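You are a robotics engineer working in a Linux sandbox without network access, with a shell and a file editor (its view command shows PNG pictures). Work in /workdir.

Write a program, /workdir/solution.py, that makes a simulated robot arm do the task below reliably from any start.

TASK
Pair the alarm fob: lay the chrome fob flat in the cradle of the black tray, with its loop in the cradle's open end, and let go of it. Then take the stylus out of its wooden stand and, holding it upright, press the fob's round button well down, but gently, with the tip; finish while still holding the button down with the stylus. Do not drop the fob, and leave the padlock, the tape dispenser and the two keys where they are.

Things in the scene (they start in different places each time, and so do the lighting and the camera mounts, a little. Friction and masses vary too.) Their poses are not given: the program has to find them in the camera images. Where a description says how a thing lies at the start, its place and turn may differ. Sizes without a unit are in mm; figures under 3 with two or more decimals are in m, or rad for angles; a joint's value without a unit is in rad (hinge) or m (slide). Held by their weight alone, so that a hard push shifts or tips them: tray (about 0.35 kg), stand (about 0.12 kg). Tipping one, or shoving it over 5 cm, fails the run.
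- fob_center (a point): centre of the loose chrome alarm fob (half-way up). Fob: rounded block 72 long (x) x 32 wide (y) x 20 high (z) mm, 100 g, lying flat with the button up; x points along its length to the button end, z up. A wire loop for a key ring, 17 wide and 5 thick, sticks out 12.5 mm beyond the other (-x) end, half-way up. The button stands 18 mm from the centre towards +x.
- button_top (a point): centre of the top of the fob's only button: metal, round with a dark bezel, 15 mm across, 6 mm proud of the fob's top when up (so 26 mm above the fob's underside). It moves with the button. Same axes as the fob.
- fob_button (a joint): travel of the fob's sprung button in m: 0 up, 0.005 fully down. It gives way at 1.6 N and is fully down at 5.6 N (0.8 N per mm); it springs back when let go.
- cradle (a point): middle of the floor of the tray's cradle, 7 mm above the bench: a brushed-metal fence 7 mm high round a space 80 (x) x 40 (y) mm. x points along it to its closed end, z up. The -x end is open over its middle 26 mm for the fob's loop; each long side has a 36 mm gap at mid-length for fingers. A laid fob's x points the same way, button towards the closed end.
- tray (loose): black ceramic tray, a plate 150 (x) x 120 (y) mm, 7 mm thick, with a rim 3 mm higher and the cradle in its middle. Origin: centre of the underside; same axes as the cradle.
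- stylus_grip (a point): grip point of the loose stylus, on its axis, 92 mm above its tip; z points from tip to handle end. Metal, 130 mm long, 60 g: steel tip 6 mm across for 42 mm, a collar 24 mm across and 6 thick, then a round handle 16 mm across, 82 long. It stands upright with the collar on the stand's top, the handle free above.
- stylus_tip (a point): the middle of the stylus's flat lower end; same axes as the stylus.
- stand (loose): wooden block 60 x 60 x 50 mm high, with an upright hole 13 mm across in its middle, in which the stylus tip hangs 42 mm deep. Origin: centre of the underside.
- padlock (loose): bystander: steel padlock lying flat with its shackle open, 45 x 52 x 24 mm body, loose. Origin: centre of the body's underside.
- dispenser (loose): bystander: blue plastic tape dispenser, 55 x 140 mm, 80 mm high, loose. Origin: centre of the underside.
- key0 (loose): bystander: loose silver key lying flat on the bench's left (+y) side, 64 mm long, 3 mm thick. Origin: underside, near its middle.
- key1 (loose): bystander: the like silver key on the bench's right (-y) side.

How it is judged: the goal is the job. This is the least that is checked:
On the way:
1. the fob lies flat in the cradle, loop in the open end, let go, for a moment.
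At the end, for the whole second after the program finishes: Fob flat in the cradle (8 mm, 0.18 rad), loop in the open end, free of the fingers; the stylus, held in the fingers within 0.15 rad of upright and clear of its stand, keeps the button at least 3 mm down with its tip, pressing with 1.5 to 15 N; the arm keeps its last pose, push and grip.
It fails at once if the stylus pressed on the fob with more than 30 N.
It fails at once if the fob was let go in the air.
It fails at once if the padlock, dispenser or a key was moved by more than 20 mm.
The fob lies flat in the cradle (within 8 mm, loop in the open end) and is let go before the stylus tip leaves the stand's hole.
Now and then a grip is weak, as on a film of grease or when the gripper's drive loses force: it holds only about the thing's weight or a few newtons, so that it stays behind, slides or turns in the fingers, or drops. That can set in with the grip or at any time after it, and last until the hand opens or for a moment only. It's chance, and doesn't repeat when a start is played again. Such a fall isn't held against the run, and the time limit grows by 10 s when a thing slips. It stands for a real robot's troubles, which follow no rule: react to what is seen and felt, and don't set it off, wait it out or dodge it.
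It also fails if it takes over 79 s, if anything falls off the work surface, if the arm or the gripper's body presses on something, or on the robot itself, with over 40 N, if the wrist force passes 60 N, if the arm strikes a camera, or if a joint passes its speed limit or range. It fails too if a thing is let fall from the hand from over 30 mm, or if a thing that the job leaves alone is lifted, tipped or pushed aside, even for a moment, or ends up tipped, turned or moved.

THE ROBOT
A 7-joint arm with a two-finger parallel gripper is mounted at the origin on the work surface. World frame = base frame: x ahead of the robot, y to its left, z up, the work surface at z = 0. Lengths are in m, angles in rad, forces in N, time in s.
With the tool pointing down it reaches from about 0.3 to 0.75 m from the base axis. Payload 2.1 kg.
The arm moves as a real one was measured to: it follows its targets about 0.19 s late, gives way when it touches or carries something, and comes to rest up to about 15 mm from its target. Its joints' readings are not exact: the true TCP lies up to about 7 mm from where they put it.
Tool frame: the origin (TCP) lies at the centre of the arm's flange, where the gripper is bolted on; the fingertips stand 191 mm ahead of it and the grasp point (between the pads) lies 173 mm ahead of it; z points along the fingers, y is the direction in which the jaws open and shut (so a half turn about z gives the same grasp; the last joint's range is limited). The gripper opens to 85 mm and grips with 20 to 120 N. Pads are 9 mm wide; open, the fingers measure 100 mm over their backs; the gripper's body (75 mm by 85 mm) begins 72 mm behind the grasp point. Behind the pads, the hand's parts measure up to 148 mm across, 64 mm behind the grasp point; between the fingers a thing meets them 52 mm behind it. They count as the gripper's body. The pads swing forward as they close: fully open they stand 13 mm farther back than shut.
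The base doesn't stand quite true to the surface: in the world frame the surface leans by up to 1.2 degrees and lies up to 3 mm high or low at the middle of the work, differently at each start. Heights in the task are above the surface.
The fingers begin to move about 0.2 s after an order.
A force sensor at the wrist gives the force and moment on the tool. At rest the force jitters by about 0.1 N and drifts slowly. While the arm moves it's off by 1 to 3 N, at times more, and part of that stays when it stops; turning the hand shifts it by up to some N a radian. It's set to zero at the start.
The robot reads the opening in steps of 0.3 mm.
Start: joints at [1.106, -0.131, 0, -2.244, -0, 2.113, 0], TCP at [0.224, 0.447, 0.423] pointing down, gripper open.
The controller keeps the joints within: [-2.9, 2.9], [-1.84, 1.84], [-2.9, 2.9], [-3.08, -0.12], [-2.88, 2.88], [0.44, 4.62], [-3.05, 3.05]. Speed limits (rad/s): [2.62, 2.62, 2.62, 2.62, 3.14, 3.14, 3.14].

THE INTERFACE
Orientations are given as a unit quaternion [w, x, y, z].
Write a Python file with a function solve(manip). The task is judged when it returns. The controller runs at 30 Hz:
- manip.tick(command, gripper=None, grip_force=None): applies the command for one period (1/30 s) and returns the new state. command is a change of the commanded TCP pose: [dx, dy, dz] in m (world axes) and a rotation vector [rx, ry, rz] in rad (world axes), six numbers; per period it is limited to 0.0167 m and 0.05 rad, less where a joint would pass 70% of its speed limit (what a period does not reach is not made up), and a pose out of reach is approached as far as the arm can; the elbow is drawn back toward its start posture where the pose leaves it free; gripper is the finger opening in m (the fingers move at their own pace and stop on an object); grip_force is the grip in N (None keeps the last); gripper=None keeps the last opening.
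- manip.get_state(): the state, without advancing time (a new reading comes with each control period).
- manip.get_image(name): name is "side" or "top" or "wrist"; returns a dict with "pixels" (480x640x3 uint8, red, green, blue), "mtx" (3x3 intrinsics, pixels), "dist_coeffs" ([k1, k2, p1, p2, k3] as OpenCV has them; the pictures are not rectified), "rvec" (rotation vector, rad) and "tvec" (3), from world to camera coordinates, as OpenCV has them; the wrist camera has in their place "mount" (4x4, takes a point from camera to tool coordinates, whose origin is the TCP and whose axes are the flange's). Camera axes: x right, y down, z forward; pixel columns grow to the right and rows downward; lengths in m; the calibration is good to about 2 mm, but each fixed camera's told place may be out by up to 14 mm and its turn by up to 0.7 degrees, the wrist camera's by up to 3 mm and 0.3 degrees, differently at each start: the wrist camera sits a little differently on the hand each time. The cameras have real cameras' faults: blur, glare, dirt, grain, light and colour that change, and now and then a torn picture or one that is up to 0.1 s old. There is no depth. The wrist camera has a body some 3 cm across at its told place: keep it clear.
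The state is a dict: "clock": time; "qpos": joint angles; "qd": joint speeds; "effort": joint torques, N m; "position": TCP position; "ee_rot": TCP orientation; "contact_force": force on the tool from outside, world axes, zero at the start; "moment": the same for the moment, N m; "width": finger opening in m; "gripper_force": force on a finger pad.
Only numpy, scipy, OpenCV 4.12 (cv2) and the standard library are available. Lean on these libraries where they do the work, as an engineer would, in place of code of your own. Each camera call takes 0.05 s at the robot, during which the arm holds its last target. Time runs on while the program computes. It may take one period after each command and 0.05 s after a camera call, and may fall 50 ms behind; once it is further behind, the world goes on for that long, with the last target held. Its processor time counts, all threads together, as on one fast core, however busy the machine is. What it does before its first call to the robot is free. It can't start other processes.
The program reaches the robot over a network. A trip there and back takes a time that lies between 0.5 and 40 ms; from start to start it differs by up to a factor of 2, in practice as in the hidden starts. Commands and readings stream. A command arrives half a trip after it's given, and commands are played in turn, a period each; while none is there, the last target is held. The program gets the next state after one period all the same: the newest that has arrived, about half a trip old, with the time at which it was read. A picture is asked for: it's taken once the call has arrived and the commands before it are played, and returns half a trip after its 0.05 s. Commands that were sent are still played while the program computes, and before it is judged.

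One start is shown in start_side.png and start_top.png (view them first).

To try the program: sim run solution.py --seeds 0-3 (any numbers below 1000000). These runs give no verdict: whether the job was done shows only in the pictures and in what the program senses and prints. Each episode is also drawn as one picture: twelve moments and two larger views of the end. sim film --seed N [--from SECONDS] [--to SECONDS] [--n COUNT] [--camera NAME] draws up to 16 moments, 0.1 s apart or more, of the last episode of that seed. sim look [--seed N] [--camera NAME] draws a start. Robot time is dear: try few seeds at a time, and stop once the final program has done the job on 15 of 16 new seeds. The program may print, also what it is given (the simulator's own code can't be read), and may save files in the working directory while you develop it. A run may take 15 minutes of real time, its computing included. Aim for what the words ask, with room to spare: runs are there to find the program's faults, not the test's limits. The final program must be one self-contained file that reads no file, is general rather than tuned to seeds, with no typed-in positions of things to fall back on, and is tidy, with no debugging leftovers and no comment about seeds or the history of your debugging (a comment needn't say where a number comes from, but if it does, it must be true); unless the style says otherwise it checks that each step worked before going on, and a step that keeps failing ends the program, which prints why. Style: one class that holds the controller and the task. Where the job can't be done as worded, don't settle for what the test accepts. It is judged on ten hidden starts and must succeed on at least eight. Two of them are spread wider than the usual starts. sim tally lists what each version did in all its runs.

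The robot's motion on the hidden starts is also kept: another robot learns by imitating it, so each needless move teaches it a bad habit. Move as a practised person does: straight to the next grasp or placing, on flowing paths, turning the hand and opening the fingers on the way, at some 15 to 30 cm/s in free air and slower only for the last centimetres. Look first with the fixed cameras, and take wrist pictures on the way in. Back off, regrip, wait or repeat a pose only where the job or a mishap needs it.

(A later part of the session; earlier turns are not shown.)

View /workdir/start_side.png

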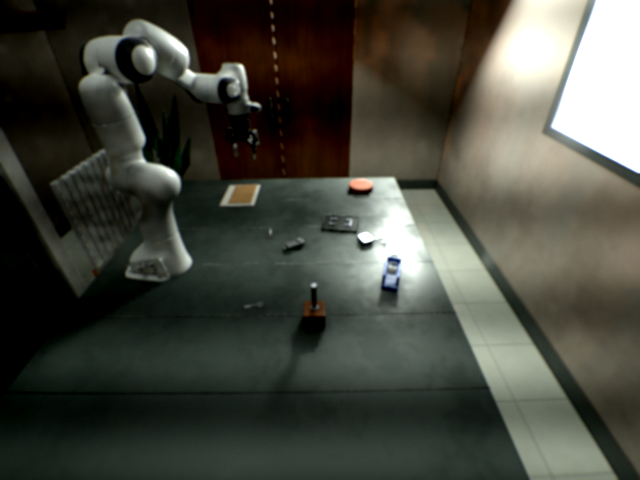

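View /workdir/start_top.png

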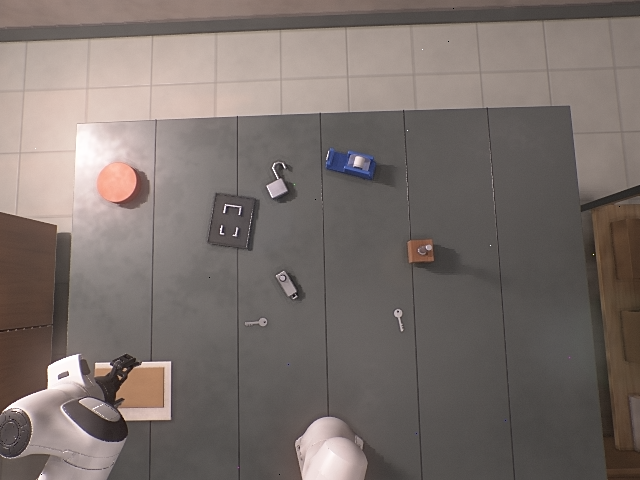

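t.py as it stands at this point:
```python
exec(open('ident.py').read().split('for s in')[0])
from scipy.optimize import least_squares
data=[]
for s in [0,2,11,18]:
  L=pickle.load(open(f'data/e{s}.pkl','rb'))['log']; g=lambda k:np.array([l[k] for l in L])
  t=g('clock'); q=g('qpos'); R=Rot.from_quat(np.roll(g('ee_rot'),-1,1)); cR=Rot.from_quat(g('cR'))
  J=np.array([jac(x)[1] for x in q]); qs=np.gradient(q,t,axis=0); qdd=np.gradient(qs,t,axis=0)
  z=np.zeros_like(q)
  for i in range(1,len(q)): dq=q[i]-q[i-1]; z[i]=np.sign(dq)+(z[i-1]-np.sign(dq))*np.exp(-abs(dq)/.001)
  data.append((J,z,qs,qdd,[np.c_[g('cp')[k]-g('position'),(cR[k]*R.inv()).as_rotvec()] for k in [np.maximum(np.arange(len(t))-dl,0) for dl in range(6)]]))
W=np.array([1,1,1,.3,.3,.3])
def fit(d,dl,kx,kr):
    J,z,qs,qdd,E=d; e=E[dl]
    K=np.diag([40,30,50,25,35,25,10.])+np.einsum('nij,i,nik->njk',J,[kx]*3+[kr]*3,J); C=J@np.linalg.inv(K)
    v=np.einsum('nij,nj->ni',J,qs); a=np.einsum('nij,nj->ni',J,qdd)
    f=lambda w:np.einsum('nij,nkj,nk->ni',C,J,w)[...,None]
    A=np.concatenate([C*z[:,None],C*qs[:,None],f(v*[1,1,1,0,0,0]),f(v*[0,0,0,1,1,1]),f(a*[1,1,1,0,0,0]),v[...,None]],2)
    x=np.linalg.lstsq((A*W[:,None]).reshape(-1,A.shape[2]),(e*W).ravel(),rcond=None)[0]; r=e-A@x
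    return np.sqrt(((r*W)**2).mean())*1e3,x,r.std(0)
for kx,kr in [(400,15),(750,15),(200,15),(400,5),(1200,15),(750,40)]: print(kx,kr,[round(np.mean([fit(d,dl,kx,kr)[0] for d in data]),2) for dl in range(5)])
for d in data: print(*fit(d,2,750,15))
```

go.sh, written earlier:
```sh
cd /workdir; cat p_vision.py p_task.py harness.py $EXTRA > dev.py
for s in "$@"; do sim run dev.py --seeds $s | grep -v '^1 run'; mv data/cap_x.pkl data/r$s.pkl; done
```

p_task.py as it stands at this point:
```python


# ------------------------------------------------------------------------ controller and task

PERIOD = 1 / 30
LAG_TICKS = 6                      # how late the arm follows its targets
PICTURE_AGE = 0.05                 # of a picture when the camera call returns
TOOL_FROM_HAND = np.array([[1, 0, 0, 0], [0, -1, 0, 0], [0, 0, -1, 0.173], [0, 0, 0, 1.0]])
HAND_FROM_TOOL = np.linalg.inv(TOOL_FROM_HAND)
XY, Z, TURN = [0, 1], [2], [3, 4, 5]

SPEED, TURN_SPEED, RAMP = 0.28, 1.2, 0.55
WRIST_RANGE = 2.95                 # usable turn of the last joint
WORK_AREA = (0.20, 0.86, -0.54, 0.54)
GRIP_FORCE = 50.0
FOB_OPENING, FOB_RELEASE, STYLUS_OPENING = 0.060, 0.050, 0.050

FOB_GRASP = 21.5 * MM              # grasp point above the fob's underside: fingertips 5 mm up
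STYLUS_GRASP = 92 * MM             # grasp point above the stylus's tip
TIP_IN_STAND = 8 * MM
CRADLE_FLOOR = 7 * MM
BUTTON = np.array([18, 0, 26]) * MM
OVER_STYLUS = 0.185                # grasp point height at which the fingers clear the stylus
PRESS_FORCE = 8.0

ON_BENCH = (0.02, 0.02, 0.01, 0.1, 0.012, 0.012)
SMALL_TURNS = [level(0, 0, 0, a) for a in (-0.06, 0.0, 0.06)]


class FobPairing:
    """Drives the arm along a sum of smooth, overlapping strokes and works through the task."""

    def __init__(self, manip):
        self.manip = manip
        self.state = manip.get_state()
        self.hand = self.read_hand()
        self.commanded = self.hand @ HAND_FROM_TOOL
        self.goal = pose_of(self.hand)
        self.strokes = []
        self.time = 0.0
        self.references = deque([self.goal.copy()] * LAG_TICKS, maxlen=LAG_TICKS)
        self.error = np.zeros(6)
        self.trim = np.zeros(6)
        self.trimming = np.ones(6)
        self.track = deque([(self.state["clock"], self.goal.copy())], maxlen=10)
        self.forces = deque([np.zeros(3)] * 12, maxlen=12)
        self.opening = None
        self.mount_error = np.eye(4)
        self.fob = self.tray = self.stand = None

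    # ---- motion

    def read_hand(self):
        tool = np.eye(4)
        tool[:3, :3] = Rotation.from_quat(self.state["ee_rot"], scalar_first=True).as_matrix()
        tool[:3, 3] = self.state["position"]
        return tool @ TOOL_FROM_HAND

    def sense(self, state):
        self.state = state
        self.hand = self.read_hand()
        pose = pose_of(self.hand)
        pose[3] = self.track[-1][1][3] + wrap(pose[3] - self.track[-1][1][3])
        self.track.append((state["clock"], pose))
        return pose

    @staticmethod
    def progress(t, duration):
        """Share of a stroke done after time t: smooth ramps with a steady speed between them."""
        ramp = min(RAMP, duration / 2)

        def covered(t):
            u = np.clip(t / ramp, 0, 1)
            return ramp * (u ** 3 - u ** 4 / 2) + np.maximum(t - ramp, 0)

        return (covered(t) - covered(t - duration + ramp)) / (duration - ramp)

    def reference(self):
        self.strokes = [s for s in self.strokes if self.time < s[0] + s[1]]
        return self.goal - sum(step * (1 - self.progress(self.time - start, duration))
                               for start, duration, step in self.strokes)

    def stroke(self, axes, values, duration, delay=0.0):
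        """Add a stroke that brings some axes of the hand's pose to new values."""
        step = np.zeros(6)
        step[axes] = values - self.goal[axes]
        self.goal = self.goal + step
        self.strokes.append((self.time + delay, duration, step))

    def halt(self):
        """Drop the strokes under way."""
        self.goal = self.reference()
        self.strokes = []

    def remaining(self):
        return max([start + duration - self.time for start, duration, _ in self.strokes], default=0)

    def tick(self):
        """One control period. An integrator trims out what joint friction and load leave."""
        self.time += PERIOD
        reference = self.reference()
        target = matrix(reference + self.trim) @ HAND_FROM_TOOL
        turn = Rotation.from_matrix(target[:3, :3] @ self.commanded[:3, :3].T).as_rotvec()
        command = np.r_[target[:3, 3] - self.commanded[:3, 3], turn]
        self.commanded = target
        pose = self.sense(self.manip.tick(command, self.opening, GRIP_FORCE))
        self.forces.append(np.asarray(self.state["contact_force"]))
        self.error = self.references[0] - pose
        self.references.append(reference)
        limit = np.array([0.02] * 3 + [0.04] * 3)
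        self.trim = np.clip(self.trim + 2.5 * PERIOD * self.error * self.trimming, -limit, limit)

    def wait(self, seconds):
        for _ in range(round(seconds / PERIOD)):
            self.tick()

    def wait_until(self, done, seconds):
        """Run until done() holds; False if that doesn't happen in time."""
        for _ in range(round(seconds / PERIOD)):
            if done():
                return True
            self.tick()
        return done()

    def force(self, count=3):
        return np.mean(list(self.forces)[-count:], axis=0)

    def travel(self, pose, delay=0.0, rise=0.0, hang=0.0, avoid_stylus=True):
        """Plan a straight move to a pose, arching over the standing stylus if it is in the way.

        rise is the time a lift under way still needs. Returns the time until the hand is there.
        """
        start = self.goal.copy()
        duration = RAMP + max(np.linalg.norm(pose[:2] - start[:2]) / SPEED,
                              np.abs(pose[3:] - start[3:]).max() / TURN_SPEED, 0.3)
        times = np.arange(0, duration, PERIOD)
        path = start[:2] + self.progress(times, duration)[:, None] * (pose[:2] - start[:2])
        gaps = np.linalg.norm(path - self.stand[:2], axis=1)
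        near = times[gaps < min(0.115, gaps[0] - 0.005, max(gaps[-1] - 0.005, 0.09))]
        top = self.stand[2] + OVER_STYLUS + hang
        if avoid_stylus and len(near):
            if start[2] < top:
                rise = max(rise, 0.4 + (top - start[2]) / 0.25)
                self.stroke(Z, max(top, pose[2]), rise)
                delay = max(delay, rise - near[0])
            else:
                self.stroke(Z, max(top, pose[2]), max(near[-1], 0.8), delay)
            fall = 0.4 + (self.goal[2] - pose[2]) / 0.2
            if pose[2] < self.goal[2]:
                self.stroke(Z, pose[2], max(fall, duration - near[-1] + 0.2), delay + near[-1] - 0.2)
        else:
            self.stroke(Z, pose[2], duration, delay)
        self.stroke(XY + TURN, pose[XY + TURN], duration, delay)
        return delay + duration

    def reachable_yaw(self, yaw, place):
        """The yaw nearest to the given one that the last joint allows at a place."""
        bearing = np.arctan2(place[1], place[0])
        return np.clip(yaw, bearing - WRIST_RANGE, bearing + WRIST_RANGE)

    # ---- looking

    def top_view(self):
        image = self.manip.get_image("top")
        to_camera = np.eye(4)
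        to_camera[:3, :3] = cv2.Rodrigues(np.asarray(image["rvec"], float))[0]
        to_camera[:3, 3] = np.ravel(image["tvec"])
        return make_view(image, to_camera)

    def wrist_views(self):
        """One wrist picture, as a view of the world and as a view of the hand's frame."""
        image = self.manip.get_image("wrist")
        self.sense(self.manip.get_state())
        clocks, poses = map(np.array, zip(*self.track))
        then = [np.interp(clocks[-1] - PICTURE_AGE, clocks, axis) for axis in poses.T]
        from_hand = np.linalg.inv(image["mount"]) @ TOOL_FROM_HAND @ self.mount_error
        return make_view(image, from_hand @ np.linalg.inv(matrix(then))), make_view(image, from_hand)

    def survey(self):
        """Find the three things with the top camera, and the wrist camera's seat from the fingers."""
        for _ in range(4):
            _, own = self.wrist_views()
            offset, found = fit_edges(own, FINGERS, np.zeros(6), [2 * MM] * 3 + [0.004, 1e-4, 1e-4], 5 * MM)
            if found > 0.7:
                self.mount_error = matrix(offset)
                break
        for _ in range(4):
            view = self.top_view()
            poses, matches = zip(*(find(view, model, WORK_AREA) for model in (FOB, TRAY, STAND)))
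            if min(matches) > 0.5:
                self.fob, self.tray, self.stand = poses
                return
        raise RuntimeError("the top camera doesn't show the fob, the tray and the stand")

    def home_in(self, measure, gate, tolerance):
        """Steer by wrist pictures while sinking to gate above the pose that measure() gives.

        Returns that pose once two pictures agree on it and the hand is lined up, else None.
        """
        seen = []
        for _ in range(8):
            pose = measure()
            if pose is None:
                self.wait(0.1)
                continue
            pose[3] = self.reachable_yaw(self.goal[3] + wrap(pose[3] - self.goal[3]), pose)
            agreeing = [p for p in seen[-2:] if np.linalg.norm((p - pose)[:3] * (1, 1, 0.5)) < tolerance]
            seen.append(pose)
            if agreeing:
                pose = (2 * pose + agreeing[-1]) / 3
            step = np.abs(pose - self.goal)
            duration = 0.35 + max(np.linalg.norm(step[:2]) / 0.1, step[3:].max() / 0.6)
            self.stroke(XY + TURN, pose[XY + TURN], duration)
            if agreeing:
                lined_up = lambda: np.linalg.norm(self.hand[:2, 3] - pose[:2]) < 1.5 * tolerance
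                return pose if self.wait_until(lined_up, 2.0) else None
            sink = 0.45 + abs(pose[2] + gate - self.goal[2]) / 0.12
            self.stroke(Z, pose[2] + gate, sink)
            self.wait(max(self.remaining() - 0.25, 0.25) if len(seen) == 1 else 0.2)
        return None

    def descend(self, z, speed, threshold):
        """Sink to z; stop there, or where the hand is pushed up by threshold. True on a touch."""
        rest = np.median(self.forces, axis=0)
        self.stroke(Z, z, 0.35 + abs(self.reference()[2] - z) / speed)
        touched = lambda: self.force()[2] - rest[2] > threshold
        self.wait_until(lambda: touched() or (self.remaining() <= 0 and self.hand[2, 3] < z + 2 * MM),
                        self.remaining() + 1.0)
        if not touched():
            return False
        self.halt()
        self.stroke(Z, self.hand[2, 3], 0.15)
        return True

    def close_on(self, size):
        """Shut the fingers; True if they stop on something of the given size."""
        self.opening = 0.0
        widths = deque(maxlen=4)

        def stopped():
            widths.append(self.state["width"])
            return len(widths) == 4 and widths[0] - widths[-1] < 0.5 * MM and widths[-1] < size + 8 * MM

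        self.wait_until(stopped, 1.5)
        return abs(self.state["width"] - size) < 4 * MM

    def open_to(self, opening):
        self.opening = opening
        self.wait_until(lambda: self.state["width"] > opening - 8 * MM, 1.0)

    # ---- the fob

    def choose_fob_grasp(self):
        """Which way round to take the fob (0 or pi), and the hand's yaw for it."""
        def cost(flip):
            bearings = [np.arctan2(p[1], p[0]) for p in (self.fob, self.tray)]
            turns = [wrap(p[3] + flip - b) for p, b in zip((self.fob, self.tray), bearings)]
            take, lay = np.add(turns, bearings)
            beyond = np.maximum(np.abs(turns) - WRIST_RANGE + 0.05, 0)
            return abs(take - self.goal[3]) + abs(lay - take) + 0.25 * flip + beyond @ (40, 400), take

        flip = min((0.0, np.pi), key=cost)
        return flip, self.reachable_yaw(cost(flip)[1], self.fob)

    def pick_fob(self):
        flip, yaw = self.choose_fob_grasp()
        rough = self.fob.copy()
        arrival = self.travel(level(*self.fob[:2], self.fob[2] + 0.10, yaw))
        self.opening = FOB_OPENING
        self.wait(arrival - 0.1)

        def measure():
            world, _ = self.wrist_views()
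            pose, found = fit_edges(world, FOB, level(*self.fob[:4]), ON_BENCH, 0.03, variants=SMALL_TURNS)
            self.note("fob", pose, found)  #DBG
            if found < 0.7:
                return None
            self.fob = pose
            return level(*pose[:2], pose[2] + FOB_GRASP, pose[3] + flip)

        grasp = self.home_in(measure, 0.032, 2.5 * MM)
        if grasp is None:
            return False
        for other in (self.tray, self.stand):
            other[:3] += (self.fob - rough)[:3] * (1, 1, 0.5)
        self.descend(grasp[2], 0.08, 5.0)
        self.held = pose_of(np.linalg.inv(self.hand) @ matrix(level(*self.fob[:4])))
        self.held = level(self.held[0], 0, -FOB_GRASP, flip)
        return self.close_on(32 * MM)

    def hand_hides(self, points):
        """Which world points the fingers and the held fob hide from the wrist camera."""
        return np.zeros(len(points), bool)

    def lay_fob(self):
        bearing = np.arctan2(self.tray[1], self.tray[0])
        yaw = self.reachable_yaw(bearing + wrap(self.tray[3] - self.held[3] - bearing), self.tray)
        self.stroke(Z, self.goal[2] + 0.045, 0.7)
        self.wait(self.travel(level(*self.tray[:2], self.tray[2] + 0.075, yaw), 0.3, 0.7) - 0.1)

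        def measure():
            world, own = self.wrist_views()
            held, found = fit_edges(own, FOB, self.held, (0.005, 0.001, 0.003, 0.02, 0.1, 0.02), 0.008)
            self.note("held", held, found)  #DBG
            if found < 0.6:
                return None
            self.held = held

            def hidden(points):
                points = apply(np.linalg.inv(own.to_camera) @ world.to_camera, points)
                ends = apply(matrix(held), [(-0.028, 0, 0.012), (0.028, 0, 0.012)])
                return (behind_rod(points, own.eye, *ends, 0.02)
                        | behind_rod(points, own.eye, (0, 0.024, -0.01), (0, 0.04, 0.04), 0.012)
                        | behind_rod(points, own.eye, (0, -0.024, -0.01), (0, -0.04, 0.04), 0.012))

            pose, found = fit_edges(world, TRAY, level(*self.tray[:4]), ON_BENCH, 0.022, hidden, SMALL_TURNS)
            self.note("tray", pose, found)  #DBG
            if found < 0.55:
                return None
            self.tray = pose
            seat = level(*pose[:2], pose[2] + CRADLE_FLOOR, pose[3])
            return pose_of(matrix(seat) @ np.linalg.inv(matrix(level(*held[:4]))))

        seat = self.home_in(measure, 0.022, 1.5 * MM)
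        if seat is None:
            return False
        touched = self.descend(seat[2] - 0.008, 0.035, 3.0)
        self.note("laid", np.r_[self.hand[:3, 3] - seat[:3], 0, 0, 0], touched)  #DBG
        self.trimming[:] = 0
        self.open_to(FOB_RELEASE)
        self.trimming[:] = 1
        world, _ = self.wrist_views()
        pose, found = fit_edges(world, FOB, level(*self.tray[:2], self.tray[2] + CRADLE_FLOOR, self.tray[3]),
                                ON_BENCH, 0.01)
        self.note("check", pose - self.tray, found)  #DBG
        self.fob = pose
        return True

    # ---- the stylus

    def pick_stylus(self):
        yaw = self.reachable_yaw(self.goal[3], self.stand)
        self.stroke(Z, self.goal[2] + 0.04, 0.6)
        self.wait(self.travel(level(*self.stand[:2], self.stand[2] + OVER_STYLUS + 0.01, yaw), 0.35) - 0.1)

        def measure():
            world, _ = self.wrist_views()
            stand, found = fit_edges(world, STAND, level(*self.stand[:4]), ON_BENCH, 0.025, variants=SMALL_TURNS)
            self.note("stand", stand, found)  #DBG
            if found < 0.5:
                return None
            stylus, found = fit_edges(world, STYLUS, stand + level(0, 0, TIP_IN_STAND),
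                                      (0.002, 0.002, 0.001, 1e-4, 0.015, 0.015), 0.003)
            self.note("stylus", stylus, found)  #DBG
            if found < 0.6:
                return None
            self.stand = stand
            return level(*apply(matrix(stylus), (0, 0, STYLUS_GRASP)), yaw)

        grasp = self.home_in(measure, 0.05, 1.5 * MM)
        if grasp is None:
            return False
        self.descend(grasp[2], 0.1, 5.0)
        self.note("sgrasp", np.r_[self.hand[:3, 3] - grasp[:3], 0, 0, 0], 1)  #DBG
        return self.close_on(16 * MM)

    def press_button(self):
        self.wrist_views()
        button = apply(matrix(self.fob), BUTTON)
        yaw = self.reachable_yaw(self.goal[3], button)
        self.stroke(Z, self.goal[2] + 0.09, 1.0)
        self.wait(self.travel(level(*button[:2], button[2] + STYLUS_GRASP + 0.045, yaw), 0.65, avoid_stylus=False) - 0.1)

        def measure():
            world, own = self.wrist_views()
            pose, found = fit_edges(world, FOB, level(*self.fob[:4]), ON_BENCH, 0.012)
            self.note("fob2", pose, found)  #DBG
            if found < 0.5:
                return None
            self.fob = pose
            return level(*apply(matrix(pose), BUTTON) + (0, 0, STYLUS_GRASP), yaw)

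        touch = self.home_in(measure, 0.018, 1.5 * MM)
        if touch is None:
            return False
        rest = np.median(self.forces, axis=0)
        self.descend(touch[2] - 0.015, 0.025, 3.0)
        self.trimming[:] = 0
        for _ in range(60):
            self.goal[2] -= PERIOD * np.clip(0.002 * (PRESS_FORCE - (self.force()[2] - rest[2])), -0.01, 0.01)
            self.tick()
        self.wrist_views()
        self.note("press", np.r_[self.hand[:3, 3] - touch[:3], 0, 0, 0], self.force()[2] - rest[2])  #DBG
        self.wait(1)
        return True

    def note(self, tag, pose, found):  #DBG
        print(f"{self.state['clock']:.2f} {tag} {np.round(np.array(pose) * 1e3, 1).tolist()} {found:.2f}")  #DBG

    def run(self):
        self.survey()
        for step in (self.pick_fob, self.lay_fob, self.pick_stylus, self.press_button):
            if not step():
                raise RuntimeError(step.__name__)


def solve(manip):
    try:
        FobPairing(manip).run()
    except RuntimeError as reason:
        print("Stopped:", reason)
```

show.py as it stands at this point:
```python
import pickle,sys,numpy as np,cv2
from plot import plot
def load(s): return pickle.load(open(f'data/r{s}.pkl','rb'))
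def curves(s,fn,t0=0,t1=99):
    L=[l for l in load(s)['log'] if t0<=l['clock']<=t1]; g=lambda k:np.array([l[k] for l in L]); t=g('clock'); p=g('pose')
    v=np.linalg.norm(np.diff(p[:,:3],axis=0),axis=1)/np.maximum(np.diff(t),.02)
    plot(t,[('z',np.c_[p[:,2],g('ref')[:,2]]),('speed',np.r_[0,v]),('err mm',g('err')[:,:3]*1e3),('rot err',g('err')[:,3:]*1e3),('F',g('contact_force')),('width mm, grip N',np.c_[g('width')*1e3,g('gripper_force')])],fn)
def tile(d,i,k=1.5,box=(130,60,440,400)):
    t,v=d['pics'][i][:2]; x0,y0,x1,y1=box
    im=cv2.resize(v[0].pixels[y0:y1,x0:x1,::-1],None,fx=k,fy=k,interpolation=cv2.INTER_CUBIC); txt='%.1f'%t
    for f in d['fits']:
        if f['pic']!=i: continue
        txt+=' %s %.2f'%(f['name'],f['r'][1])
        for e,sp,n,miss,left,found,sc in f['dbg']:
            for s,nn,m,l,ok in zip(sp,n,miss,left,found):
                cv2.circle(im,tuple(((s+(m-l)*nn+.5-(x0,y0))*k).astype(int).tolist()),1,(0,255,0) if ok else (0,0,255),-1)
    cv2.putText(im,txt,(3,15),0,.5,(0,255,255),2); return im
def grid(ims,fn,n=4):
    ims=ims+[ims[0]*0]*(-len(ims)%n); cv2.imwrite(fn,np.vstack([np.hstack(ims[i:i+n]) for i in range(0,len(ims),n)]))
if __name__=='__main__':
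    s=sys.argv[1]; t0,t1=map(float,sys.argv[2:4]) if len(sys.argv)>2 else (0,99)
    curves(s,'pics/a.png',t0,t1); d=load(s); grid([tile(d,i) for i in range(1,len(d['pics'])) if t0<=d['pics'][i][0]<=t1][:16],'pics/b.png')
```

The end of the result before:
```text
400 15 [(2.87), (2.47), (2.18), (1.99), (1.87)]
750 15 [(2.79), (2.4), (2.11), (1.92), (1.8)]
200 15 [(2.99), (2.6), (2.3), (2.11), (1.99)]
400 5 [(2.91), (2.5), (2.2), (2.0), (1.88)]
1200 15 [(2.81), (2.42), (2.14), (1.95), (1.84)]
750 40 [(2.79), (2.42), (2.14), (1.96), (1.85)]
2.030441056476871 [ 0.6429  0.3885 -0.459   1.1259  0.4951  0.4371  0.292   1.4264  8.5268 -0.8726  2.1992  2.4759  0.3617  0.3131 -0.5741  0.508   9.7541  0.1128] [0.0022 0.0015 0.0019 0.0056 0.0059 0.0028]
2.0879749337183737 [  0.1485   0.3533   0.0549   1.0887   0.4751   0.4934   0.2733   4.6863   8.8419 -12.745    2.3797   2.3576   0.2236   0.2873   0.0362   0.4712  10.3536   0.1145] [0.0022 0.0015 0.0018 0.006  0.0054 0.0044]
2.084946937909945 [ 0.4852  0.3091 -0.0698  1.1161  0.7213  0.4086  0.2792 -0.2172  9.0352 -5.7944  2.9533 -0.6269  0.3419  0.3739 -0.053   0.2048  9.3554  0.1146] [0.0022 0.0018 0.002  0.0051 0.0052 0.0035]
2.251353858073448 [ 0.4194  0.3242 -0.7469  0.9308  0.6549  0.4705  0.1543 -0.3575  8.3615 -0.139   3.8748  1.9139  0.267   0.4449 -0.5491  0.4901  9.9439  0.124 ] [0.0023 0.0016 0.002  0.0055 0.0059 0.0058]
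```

```bash
cd /workdir; python3 - <<'E'
s=open('p_task.py').read()
a=s.index("        target = matrix(reference + self.trim)"); b=s.index("    def wait(self")
s=s[:a]+'''        target = matrix(reference)
        target[:3, 3] += self.trim + GAIN * self.error
        target = target @ HAND_FROM_TOOL
        turn = Rotation.from_matrix(target[:3, :3] @ self.commanded[:3, :3].T).as_rotvec()
        command = np.r_[target[:3, 3] - self.commanded[:3, 3], turn]
        self.commanded = target
        self.sense(self.manip.tick(command, self.opening, GRIP_FORCE))
        self.forces.append(np.asarray(self.state["contact_force"]))
        expected = np.mean([apply(matrix(r), self.point) for r in list(self.references)[:3]], axis=0)
        speed = np.linalg.norm((reference - self.references[0])[:2]) / (len(self.references) * PERIOD)
        self.references.append(reference)
        if self.trimming:
            self.error += 0.5 * (expected - apply(self.hand, self.point) - self.error)
            change = 4.0 * self.error[:2] if speed < 0.1 else -3.0 * self.trim[:2]
            self.trim[:2] = np.clip(self.trim[:2] + PERIOD * change, -0.015, 0.015)

'''+s[b:]
s=s.replace("self.error = np.zeros(6)","self.error = np.zeros(3)\n        self.point = np.zeros(3)").replace("self.trim = np.zeros(6)","self.trim = np.zeros(3)").replace("self.trimming = np.ones(6)","self.trimming = True").replace("self.trimming[:] = 0","self.trimming = False").replace("self.trimming[:] = 1","self.trimming = True")
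s=s.replace("LAG_TICKS = 6 ","GAIN = 0.6\nLAG_TICKS = 7 ")
s=s.replace("""        self.wrist_views()
        button =""","""        self.point = np.array([0, 0, -STYLUS_GRASP])
        button =""")
s=s.replace("""        self.wait(self.travel(level(*button[:2], button[2] + STYLUS_GRASP + 0.045, yaw), 0.65, avoid_stylus=False) - 0.1)
""","""        self.wait(0.6); self.wrist_views()
        T = self.travel(level(*button[:2], button[2] + STYLUS_GRASP + 0.045, yaw), 0.05, avoid_stylus=False) - 0.1
        self.wait(T/2); self.wrist_views(); self.wait(T/2)
""")
s=s.replace("np.linalg.norm(self.hand[:2, 3] - pose[:2])","np.linalg.norm((apply(self.hand, self.point) - apply(matrix(pose), self.point))[:2])")
s=s.replace("self.tray[2] + 0.075","self.tray[2] + 0.062").replace("self.goal[2] + 0.045, 0.7","self.goal[2] + 0.04, 0.7")
s=s.replace("0.002 * (PRESS","0.005 * (PRESS").replace("-0.01, 0.01)","-0.02, 0.02)")
open('p_task.py','w').write(s)
s=open('show.py').read().replace("g('err')[:,3:]*1e3","(g('ref')-p)[:,4:]*1e3"); open('show.py','w').write(s)
E
bash go.sh 0 11 18 9; python3 show.py 11; cat > t.py <<'E'
from show import *
ims=[]
for s in [0,11,18,9]:
    d=load(s); I=[i for i,p in enumerate(d['pics']) if p[3]<.02]
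    ims+=[tile(d,i,1.8,(170,150,370,420)) for i in (I[0],I[1],I[2],I[-2],I[-1])]
grid(ims,'pics/b.png',5)
E
python3 t.py
```

View /workdir/pics/a.png

View /workdir/pics/b.png

```text
seed 0: ran (26.95 s, 0.22 s of it while the program computed)
  peaks (forces smoothed over 0.04 s; joint_speed as a share of its limit): {'wrist_N': 8.16, 'joint_speed': 0.35}
  printed:
    2.64 fob [462.4, 3.7, 9.9, -2048.6, 5.5, 5.3] 0.96
    3.20 fob [462.1, 5.2, 8.5, -2057.7, 7.7, 3.0] 0.96
    8.87 held [0.3, -0.5, -24.2, 3130.7, 44.5, 6.7] 0.80
    8.87 tray [663.1, -279.4, 2.6, 213.7, 2.3, -5.2] 0.92
    9.23 held [0.9, -0.7, -25.0, 3131.3, 50.7, 12.3] 0.83
    9.23 tray [662.6, -278.4, 2.8, 227.8, -4.6, -2.5] 0.91
    10.73 laid [-1.9, 1.1, 1.0, 0.0, 0.0, 0.0] 1.00
    11.13 check [3.4, -0.2, 8.3, 2.7, 5.9, 5.3] 0.75
    13.82 stand [616.9, 241.4, 17.5, 710.5, -2.3, 0.8] 0.61
    13.82 stylus [614.1, 240.0, 25.7, 710.5, -9.6, 17.3] 0.98
    14.36 stand [613.1, 239.6, 15.6, 708.6, 7.9, 3.9] 0.80
    14.36 stylus [613.0, 240.0, 23.6, 708.6, -0.2, 15.9] 0.95
    15.56 sgrasp [0.3, 0.4, 1.4, 0.0, 0.0, 0.0] 1.00
    19.25 fob2 [665.9, -279.6, 11.8, 195.8, 1.8, -0.6] 0.34
    19.42 fob2 [665.7, -278.7, 8.7, 218.2, -2.3, -1.2] 0.51
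    19.91 fob2 [663.7, -278.6, 5.3, 177.0, 0.7, -1.5] 0.47
    20.07 fob2 [665.1, -278.7, 10.1, 213.3, 2.3, -1.6] 0.56
    24.64 press [0.1, -0.9, 0.6, 0.0, 0.0, 0.0] 7.96
seed 0 drawn, picture: /workdir/pics/film_32_0.png
seed 11: ran (24.89 s, 0.22 s of it while the program computed)
  peaks (forces smoothed over 0.04 s; joint_speed as a share of its limit): {'wrist_N': 8.11, 'joint_speed': 0.43}
  printed:
    2.26 fob [442.8, 104.3, -1.6, 518.2, 1.8, -0.5] 0.90
    2.92 fob [443.5, 104.4, -3.6, 509.6, -3.9, -2.3] 0.98
    6.11 held [-0.6, 0.1, -22.6, -6.8, -47.9, -6.0] 0.80
    6.11 tray [653.8, 269.5, 0.2, -415.9, 4.8, 5.0] 0.72
    6.43 held [-0.4, -0.0, -22.7, -4.9, -59.4, -9.0] 0.80
    6.43 tray [654.9, 270.4, -1.5, -383.1, 3.4, -2.4] 0.91
    6.69 held [-0.4, -0.0, -22.8, -5.2, -57.7, -11.0] 0.80
    6.69 tray [655.0, 270.4, -2.1, -376.7, 3.2, -2.6] 0.91
    7.83 laid [-1.7, -0.3, -1.6, 0.0, 0.0, 0.0] 1.00
    8.18 check [0.8, 2.3, 7.1, -8.2, -5.1, 1.0] 0.79
    11.28 stand [494.8, -348.0, 6.1, 48.0, -18.6, -0.5] 0.99
    11.28 stylus [494.7, -347.9, 13.9, 48.0, -19.4, -16.1] 1.00
    11.83 stand [494.9, -348.4, 5.1, 43.1, -19.8, 2.6] 1.00
    11.83 stylus [494.7, -348.5, 13.0, 43.1, -17.9, -13.6] 1.00
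    13.10 sgrasp [1.0, 1.2, 1.6, 0.0, 0.0, 0.0] 1.00
    17.25 fob2 [657.6, 274.1, 7.4, -400.1, -4.8, -0.7] 0.93
    17.72 fob2 [656.7, 273.4, 5.9, -383.7, -5.7, -2.2] 0.99
    22.58 press [0.2, 0.8, -3.9, 0.0, 0.0, 0.0] 8.03
seed 11 drawn, picture: /workdir/pics/film_33_11.png
seed 18: ran (25.69 s, 0.23 s of it while the program computed)
  peaks (forces smoothed over 0.04 s; joint_speed as a share of its limit): {'wrist_N': 8.85, 'joint_speed': 0.46}
  printed:
    2.98 fob [527.5, -71.4, 6.0, 2233.5, -0.9, -3.3] 0.88
    3.58 fob [526.9, -70.4, 2.1, 2235.6, 0.4, -2.4] 0.90
    7.63 held [-0.1, -0.1, -23.1, 0.9, 28.2, -0.4] 0.91
    7.63 tray [650.1, 184.9, 3.6, 67.2, 1.2, 1.0] 0.77
    7.97 held [0.3, -0.1, -23.4, -5.5, 9.6, -2.5] 0.94
    7.97 tray [649.7, 185.1, 5.8, 60.6, 1.5, -1.9] 0.86
    9.33 laid [0.2, 1.6, -2.5, 0.0, 0.0, 0.0] 1.00
    9.70 check [2.1, -0.2, 6.6, 15.0, -3.6, -1.7] 0.92
    12.36 stand [489.5, -297.0, 6.2, 381.4, -14.0, -10.2] 0.97
    12.36 stylus [489.3, -296.9, 14.0, 381.4, -19.3, -16.1] 1.00
    12.96 stand [489.2, -298.3, 5.3, 380.7, -15.2, -12.6] 0.84
    12.96 stylus [488.9, -298.2, 13.1, 380.7, -19.5, -14.6] 1.00
    13.22 stand [489.3, -297.6, 5.8, 382.0, -13.1, -7.9] 1.00
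    13.22 stylus [489.1, -297.9, 13.5, 382.0, -20.0, -13.0] 1.00
    14.62 sgrasp [-3.6, -0.4, 0.8, 0.0, 0.0, 0.0] 1.00
    18.32 fob2 [652.7, 185.1, 12.2, 58.1, -3.3, -0.8] 0.88
    18.81 fob2 [652.0, 185.3, 12.9, 70.3, -3.3, -2.1] 0.98
    23.38 press [0.1, 1.4, 0.4, 0.0, 0.0, 0.0] 8.84
seed 18 drawn, picture: /workdir/pics/film_34_18.png
seed 9: ran (26.78 s, 0.22 s of it while the program computed)
  peaks (forces smoothed over 0.04 s; joint_speed as a share of its limit): {'wrist_N': 9.48, 'joint_speed': 0.51}
  printed:
    2.64 fob [489.5, 21.5, 5.1, 2380.8, 0.0, -1.2] 0.93
    3.24 fob [488.8, 22.4, 1.8, 2380.7, 0.9, -1.0] 0.98
    7.14 held [-1.2, -0.0, -21.0, 6.6, 0.0, -2.1] 0.74
    7.14 tray [479.4, 383.3, 0.3, 399.8, 4.7, 4.0] 0.78
    7.51 held [-1.4, -0.2, -20.7, 10.2, 6.5, -5.9] 0.73
    7.51 tray [478.7, 383.2, 2.1, 403.7, 3.5, -0.3] 0.95
    9.38 laid [-1.3, -2.6, 0.9, 0.0, 0.0, 0.0] 1.00
    9.78 check [1.5, 0.6, 4.1, 4.1, -3.5, -3.6] 0.92
    13.14 stand [484.9, -324.6, 9.2, 886.4, -15.4, -7.0] 0.91
    13.14 stylus [484.8, -324.9, 17.2, 886.4, 9.4, -10.2] 0.98
    13.71 stand [484.3, -325.5, 7.7, 879.3, 8.7, -5.3] 1.00
    13.71 stylus [484.1, -325.6, 15.5, 879.3, 16.7, -3.3] 1.00
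    15.01 sgrasp [-0.7, 1.6, 0.2, 0.0, 0.0, 0.0] 1.00
    19.43 fob2 [481.3, 384.2, 4.3, 384.4, -3.2, -0.2] 0.96
    19.93 fob2 [480.1, 384.2, 6.6, 397.4, -0.7, 0.1] 0.99
    20.20 fob2 [480.2, 384.0, 7.1, 393.9, 3.1, 0.9] 0.94
    24.47 press [1.0, 2.9, -3.7, 0.0, 0.0, 0.0] 9.94
seed 9 drawn, picture: /workdir/pics/film_35_9.png
```

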